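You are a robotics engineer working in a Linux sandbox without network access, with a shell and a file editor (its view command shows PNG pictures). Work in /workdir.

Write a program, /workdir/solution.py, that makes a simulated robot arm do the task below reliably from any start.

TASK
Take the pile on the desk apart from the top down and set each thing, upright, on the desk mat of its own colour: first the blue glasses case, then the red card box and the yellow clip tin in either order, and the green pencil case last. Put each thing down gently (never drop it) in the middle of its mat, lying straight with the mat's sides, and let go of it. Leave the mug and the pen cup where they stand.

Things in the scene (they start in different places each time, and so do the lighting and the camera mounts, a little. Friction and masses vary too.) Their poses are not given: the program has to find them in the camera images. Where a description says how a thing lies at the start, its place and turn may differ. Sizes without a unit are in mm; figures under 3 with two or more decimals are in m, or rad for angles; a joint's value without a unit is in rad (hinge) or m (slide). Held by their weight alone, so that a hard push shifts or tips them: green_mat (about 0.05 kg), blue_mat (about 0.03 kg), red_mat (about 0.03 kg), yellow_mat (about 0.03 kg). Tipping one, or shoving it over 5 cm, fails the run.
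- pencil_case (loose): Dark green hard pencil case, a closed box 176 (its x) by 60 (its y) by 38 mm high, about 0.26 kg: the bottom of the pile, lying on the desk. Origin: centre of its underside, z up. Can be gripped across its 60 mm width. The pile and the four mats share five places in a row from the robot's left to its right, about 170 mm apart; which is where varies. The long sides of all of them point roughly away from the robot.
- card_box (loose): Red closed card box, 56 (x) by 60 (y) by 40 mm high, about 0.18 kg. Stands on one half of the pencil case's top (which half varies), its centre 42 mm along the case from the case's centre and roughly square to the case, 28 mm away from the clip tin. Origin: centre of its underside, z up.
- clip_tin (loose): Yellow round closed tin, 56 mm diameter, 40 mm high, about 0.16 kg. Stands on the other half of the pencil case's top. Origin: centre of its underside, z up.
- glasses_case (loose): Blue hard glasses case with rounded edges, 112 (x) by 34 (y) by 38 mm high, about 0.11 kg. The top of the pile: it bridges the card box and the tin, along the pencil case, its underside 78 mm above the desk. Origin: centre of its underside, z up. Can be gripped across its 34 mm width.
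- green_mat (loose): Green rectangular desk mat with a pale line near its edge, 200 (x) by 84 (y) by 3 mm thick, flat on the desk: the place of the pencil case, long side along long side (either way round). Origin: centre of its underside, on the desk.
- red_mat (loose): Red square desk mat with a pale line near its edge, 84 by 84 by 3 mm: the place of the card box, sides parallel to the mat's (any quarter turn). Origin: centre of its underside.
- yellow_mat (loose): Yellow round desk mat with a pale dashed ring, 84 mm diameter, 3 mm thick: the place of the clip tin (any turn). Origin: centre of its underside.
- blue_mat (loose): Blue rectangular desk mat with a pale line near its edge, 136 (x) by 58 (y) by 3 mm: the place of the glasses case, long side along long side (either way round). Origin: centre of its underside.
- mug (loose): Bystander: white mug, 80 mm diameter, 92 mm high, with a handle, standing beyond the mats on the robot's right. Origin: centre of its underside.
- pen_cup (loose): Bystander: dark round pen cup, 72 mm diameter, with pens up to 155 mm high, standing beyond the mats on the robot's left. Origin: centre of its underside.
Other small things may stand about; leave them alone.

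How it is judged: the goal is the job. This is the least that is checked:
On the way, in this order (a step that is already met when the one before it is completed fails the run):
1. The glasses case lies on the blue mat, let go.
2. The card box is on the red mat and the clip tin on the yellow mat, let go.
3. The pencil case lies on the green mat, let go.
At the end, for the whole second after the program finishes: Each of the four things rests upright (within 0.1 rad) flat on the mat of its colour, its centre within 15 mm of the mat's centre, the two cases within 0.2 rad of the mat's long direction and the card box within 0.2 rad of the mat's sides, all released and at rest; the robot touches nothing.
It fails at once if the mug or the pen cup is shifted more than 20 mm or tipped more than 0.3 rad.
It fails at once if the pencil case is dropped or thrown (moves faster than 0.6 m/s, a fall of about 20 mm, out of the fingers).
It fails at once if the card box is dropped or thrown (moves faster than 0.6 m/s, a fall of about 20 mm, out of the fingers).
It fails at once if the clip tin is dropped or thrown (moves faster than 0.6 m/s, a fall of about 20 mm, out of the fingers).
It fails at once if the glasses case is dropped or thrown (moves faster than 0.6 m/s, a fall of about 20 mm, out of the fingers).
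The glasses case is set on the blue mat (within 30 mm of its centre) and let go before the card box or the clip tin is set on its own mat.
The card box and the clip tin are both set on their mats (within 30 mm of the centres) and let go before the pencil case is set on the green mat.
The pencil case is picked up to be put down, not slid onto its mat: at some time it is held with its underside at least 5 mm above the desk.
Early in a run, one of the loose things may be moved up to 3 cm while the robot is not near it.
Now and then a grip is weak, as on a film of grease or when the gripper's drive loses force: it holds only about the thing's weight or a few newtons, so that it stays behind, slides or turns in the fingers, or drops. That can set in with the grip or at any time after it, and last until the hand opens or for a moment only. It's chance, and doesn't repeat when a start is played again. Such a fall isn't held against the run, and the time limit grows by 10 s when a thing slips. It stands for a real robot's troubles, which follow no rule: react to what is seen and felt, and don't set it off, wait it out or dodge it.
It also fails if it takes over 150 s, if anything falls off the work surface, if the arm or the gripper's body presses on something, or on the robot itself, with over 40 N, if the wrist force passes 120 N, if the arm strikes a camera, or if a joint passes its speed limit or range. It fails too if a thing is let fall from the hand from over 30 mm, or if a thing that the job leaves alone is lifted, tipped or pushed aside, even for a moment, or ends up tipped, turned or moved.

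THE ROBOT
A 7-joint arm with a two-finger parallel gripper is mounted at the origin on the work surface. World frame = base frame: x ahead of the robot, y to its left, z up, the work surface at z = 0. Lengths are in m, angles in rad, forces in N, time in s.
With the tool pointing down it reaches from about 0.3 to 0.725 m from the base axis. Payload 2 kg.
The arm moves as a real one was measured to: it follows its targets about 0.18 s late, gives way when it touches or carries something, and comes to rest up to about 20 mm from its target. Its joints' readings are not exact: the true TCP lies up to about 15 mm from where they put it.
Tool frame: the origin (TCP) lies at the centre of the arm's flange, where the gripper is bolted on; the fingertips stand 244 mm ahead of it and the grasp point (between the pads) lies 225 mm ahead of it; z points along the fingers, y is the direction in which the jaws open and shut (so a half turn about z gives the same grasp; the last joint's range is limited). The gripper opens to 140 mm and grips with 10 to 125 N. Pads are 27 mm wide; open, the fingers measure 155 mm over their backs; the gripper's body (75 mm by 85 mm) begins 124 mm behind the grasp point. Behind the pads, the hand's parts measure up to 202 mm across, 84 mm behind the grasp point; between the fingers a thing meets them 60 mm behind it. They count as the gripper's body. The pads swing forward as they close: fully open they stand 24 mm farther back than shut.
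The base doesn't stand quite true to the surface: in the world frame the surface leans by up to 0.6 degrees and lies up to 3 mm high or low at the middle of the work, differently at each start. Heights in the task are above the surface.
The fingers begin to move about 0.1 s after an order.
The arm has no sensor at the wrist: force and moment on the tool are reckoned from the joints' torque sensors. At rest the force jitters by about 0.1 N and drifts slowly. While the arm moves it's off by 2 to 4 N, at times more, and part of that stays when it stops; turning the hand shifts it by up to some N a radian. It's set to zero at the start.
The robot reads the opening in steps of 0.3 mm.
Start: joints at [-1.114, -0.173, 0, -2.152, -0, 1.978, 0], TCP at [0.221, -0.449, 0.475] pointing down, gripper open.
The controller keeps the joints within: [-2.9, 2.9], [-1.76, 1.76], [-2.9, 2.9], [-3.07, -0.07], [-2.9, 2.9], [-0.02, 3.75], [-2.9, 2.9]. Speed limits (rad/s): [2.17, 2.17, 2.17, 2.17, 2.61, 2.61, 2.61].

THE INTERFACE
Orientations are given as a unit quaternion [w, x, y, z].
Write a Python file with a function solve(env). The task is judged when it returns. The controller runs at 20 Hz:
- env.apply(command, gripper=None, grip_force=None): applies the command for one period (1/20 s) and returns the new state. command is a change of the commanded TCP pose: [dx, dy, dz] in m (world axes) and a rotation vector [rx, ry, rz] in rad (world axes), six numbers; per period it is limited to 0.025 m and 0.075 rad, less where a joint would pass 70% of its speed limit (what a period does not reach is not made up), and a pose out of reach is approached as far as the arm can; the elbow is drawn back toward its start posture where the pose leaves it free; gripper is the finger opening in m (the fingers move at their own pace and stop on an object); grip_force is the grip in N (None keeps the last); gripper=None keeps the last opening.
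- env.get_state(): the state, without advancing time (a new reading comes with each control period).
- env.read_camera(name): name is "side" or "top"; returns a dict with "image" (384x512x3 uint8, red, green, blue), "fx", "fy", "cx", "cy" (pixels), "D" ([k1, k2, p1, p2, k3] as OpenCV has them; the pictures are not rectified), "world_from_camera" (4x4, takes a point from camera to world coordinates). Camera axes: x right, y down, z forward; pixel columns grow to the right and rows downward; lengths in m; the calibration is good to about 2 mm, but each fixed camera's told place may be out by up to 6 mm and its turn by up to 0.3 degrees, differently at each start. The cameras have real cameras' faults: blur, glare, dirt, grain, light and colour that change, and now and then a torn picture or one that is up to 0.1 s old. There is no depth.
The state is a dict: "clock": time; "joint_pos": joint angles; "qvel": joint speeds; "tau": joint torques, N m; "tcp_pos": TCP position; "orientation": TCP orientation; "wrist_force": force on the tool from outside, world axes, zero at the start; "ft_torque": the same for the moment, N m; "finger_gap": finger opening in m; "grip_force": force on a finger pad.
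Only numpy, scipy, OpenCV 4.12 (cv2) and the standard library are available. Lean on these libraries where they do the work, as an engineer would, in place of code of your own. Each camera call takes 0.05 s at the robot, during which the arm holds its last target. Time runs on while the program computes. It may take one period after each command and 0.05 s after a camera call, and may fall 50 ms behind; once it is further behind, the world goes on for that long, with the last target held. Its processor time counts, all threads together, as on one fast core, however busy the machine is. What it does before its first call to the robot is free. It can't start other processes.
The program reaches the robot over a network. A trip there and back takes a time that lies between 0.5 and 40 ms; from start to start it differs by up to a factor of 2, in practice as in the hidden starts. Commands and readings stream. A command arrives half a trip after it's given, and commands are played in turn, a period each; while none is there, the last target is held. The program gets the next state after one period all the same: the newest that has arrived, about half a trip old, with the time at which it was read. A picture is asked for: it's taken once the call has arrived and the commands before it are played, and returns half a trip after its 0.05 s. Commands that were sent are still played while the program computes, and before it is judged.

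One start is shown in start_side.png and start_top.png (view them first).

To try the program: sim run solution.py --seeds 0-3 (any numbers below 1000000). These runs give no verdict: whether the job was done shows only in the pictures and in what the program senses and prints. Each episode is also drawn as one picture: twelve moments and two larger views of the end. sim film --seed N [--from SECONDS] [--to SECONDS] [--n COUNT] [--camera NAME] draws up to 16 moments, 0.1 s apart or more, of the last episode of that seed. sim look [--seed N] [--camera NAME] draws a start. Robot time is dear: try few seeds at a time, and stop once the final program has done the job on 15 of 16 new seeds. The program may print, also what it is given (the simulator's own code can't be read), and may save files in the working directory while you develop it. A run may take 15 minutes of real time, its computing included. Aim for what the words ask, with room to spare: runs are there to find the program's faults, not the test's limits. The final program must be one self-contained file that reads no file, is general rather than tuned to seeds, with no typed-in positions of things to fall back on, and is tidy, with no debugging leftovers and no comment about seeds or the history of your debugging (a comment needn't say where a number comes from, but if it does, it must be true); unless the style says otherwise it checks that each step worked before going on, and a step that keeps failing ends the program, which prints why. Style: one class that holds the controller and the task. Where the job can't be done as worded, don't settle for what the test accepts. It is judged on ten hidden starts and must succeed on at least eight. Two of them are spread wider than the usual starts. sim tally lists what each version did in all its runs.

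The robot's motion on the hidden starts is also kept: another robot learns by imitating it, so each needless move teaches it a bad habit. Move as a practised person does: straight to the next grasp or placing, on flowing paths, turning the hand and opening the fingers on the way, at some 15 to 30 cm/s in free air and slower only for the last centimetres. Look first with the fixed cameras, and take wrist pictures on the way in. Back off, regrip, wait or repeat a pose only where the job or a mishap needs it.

```bash
cd /workdir; ls -la; sim --help; nproc; python3 -c "import sys;print(sys.version)"
```

View /workdir/start_side.png

View /workdir/start_top.png

```text
total 468
drwxr-xr-x  3 agent agent   4096 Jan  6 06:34 .
drwxr-xr-x 23 root  root    4096 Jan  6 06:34 ..
drwxr-xr-x  2 agent agent   4096 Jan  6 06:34 pics
-rw-r--r--  1 agent agent 233101 Jan  1  1970 start_side.png
-rw-r--r--  1 agent agent 232620 Jan  1  1970 start_top.png
usage: sim [-h] {run,look,film,tally} ...

positional arguments:
  {run,look,film,tally}

options:
  -h, --help            show this help message and exit
4
3.13.15 (main, Aug  5 2026, 12:25:43) [GCC 15.3.0]
```

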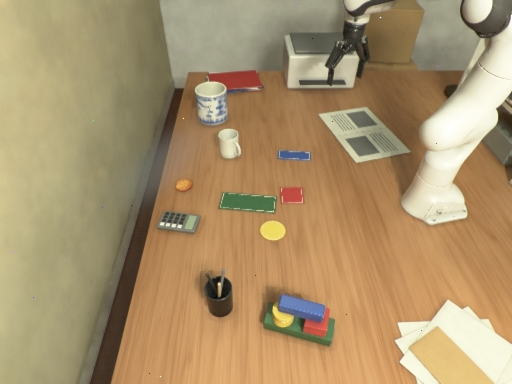

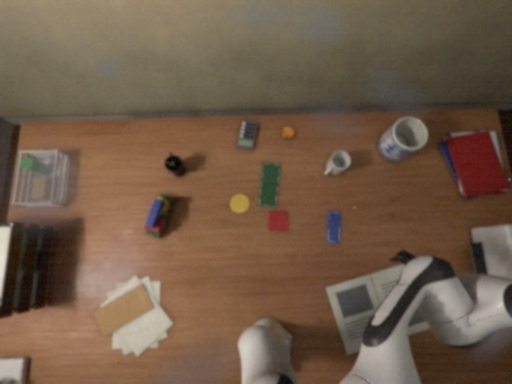

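```bash
cd /workdir; for c in run look film tally; do sim $c --help; done; ls -la pics; which sim; file $(which sim); python3 -c "import cv2,scipy,numpy;print(cv2.__version__,scipy.__version__,numpy.__version__)"; pip list 2>/dev/null
```

```text
usage: sim run [-h] [--seeds SEEDS] [--film] program

positional arguments:
  program

options:
  -h, --help     show this help message and exit
  --seeds SEEDS
  --film
usage: sim look [-h] [--seed SEED] [--camera CAMERA]

options:
  -h, --help       show this help message and exit
  --seed SEED
  --camera CAMERA
usage: sim film [-h] [--seed SEED] [--from START] [--to STOP] [--n N]
                [--camera CAMERA]

options:
  -h, --help       show this help message and exit
  --seed SEED
  --from START
  --to STOP
  --n N
  --camera CAMERA
usage: sim tally [-h] [program]

positional arguments:
  program

options:
  -h, --help  show this help message and exit
total 8
drwxr-xr-x 2 agent agent 4096 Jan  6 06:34 .
drwxr-xr-x 3 agent agent 4096 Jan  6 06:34 ..
/bin/sim
4.12.0 1.16.1 2.3.5
bash: file: command not found
```

```bash
cd /workdir; mkdir -p dev data; cat > dev/cap.py <<'E'
import numpy as np, pickle, time, os
def solve(env):
    s=env.get_state()
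    out=dict(state=s,side=[],top=[])
    for i in range(4):
        for n in ("side","top"):
            c=env.read_camera(n); c['t']=env.get_state()['clock']; out[n].append(c)
    k=len([f for f in os.listdir('/workdir/data') if f.startswith('cap')])
    tag='%d'%int(abs(out['top'][0]['world_from_camera'][0,3])*1e7)
    pickle.dump(out,open('/workdir/data/cap_%s.pkl'%tag,'wb'))
    np.set_printoptions(precision=4,suppress=True)
    print(tag,s)
    for n in ("side","top"):
        print({k:v for k,v in out[n][0].items() if k!='image'},[c['t'] for c in out[n]])
E
time sim run dev/cap.py --seeds 0-3; ls data pics
```

```text
seed 0: ran (2.02 s)
  peaks (forces smoothed over 0.04 s; joint_speed as a share of its limit): {'wrist_N': 0.04, 'joint_speed': 0.0}
  printed:
    3425382 {'clock': 0.0, 'joint_pos': array([-1.114 , -0.1736,  0.    , -2.1554,  0.    ,  1.9784,  0.    ]), 'qvel': array([-0.003 , -0.001 , -0.0027, -0.0002,  0.0013,  0.0046,  0.0007]), 'tau': array([ -0.0686, -25.675 ,  -0.2758,  24.4336,   0.6555,   2.7212,
             0.0182]), 'tcp_pos': array([ 0.2202, -0.4481,  0.4735]), 'orientation': array([-0.0009,  0.8488, -0.5286, -0.0014]), 'wrist_force': array([0., 0., 0.]), 'ft_torque': array([-0.0016, -0.001 , -0.0024]), 'grip_force': 0.0, 'finger_gap': 0.14005800000000002}
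    {'fx': 348.56, 'fy': 348.12800000000004, 'cx': 259.38800000000003, 'cy': 192.5, 'D': array([-0.0547,  0.0589, -0.0007,  0.0007, -0.0194]), 'world_from_camera': array([[-0.9986,  0.0224, -0.0481,  0.6298],
           [ 0.0504,  0.683 , -0.7287,  0.8429],
           [ 0.0165, -0.7301, -0.6832,  0.8554],
           [ 0.    ,  0.    ,  0.    ,  1.    ]]), 't': 0.075} [0.075, 0.25, 0.4333, 0.6167]
    {'fx': 279.46666666666664, 'fy': 279.46666666666664, 'cx': 258.61466666666666, 'cy': 194.7, 'D': array([0., 0., 0., 0., 0.]), 'world_from_camera': array([[-0.026 , -0.9789,  0.2024,  0.3425],
           [-0.9996,  0.0271,  0.0023,  0.0063],
           [-0.0077, -0.2023, -0.9793,  1.1959],
           [ 0.    ,  0.    ,  0.    ,  1.    ]]), 't': 0.1667} [0.1667, 0.3417, 0.525, 0.7]
seed 1: ran (2.02 s)
  peaks (forces smoothed over 0.04 s; joint_speed as a share of its limit): {'wrist_N': 0.04, 'joint_speed': 0.0}
  printed:
    3348919 {'clock': 0.0, 'joint_pos': array([-1.114 , -0.1736,  0.    , -2.1554,  0.    ,  1.9784, -0.    ]), 'qvel': array([-0.0025, -0.0006,  0.0033,  0.0022,  0.0016,  0.002 ,  0.0013]), 'tau': array([  0.1913, -25.7219,   0.0313,  24.4334,   0.6724,   2.7193,
             0.0172]), 'tcp_pos': array([ 0.2202, -0.4481,  0.4735]), 'orientation': array([-0.0009,  0.8488, -0.5286, -0.0014]), 'wrist_force': array([0., 0., 0.]), 'ft_torque': array([ 0.0024, -0.0054,  0.0016]), 'grip_force': 0.0, 'finger_gap': 0.14005800000000002}
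    {'fx': 348.56, 'fy': 348.12800000000004, 'cx': 259.38800000000003, 'cy': 192.5, 'D': array([-0.0547,  0.0589, -0.0007,  0.0007, -0.0194]), 'world_from_camera': array([[-0.9964,  0.063 , -0.0562,  0.6363],
           [ 0.0841,  0.6805, -0.7279,  0.8624],
           [-0.0076, -0.73  , -0.6834,  0.8614],
           [ 0.    ,  0.    ,  0.    ,  1.    ]]), 't': 0.075} [0.075, 0.25, 0.4333, 0.6167]
    {'fx': 279.46666666666664, 'fy': 279.46666666666664, 'cx': 258.61466666666666, 'cy': 194.7, 'D': array([0., 0., 0., 0., 0.]), 'world_from_camera': array([[-0.0407, -0.9785,  0.2024,  0.3349],
           [-0.9991,  0.0416,  0.0002,  0.0242],
           [-0.0086, -0.2022, -0.9793,  1.2161],
           [ 0.    ,  0.    ,  0.    ,  1.    ]]), 't': 0.1667} [0.1667, 0.3417, 0.525, 0.7]
seed 2: ran (1.97 s)
  peaks (forces smoothed over 0.04 s; joint_speed as a share of its limit): {'wrist_N': 0.08, 'joint_speed': 0.0}
  printed:
    3341105 {'clock': 0.0, 'joint_pos': array([-1.114 , -0.1736,  0.    , -2.1554, -0.    ,  1.9784,  0.    ]), 'qvel': array([ 0.0017,  0.0019,  0.0016, -0.0016,  0.0015,  0.0016,  0.0005]), 'tau': array([ -0.1294, -25.663 ,  -0.3553,  24.4351,   0.6555,   2.7227,
             0.0095]), 'tcp_pos': array([ 0.2202, -0.4481,  0.4735]), 'orientation': array([-0.0009,  0.8488, -0.5286, -0.0014]), 'wrist_force': array([0., 0., 0.]), 'ft_torque': array([ 0.0006,  0.0031, -0.0017]), 'grip_force': 0.0, 'finger_gap': 0.14005800000000002}
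    {'fx': 348.56, 'fy': 348.12800000000004, 'cx': 259.38800000000003, 'cy': 192.5, 'D': array([-0.0547,  0.0589, -0.0007,  0.0007, -0.0194]), 'world_from_camera': array([[-0.9993,  0.0261, -0.0284,  0.6239],
           [ 0.0386,  0.6918, -0.721 ,  0.8597],
           [ 0.0008, -0.7216, -0.6923,  0.8897],
           [ 0.    ,  0.    ,  0.    ,  1.    ]]), 't': 0.0667} [0.0667, 0.2333, 0.4083, 0.575]
    {'fx': 279.46666666666664, 'fy': 279.46666666666664, 'cx': 258.61466666666666, 'cy': 194.7, 'D': array([0., 0., 0., 0., 0.]), 'world_from_camera': array([[-0.1078, -0.9722,  0.2077,  0.3341],
           [-0.9942,  0.1064, -0.0178,  0.0321],
           [-0.0048, -0.2084, -0.978 ,  1.2187],
           [ 0.    ,  0.    ,  0.    ,  1.    ]]), 't': 0.15} [0.15, 0.325, 0.4917, 0.6583]
seed 3: ran (2.02 s)
  peaks (forces smoothed over 0.04 s; joint_speed as a share of its limit): {'wrist_N': 0.06, 'joint_speed': 0.0}
  printed:
    3371946 {'clock': 0.0, 'joint_pos': array([-1.114 , -0.1736, -0.    , -2.1554,  0.    ,  1.9784,  0.    ]), 'qvel': array([ 0.0001,  0.0022, -0.0008, -0.0012,  0.0001, -0.0018,  0.    ]), 'tau': array([ -0.2538, -25.8698,  -0.5097,  24.3881,   0.6477,   2.7105,
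             0.0201]), 'tcp_pos': array([ 0.2202, -0.4481,  0.4735]), 'orientation': array([-0.0009,  0.8488, -0.5286, -0.0014]), 'wrist_force': array([0., 0., 0.]), 'ft_torque': array([-0.0016, -0.0022, -0.0034]), 'grip_force': 0.0, 'finger_gap': 0.14005800000000002}
    {'fx': 348.56, 'fy': 348.12800000000004, 'cx': 259.38800000000003, 'cy': 192.5, 'D': array([-0.0547,  0.0589, -0.0007,  0.0007, -0.0194]), 'world_from_camera': array([[-0.9987,  0.0366, -0.0364,  0.6007],
           [ 0.0515,  0.6595, -0.7499,  0.869 ],
           [-0.0034, -0.7508, -0.6605,  0.8493],
           [ 0.    ,  0.    ,  0.    ,  1.    ]]), 't': 0.075} [0.075, 0.25, 0.4333, 0.6167]
    {'fx': 279.46666666666664, 'fy': 279.46666666666664, 'cx': 258.61466666666666, 'cy': 194.7, 'D': array([0., 0., 0., 0., 0.]), 'world_from_camera': array([[ 0.0231, -0.9823,  0.1859,  0.3372],
           [-0.9997, -0.0211,  0.013 ,  0.0202],
           [-0.0088, -0.1862, -0.9825,  1.2159],
           [ 0.    ,  0.    ,  0.    ,  1.    ]]), 't': 0.1667} [0.1667, 0.3417, 0.525, 0.7]
4 run
data:
cap_3341105.pkl
cap_3348919.pkl
cap_3371946.pkl
cap_3425382.pkl

pics:

real	0m13.264s
user	0m0.039s
sys	0m0.004s
```

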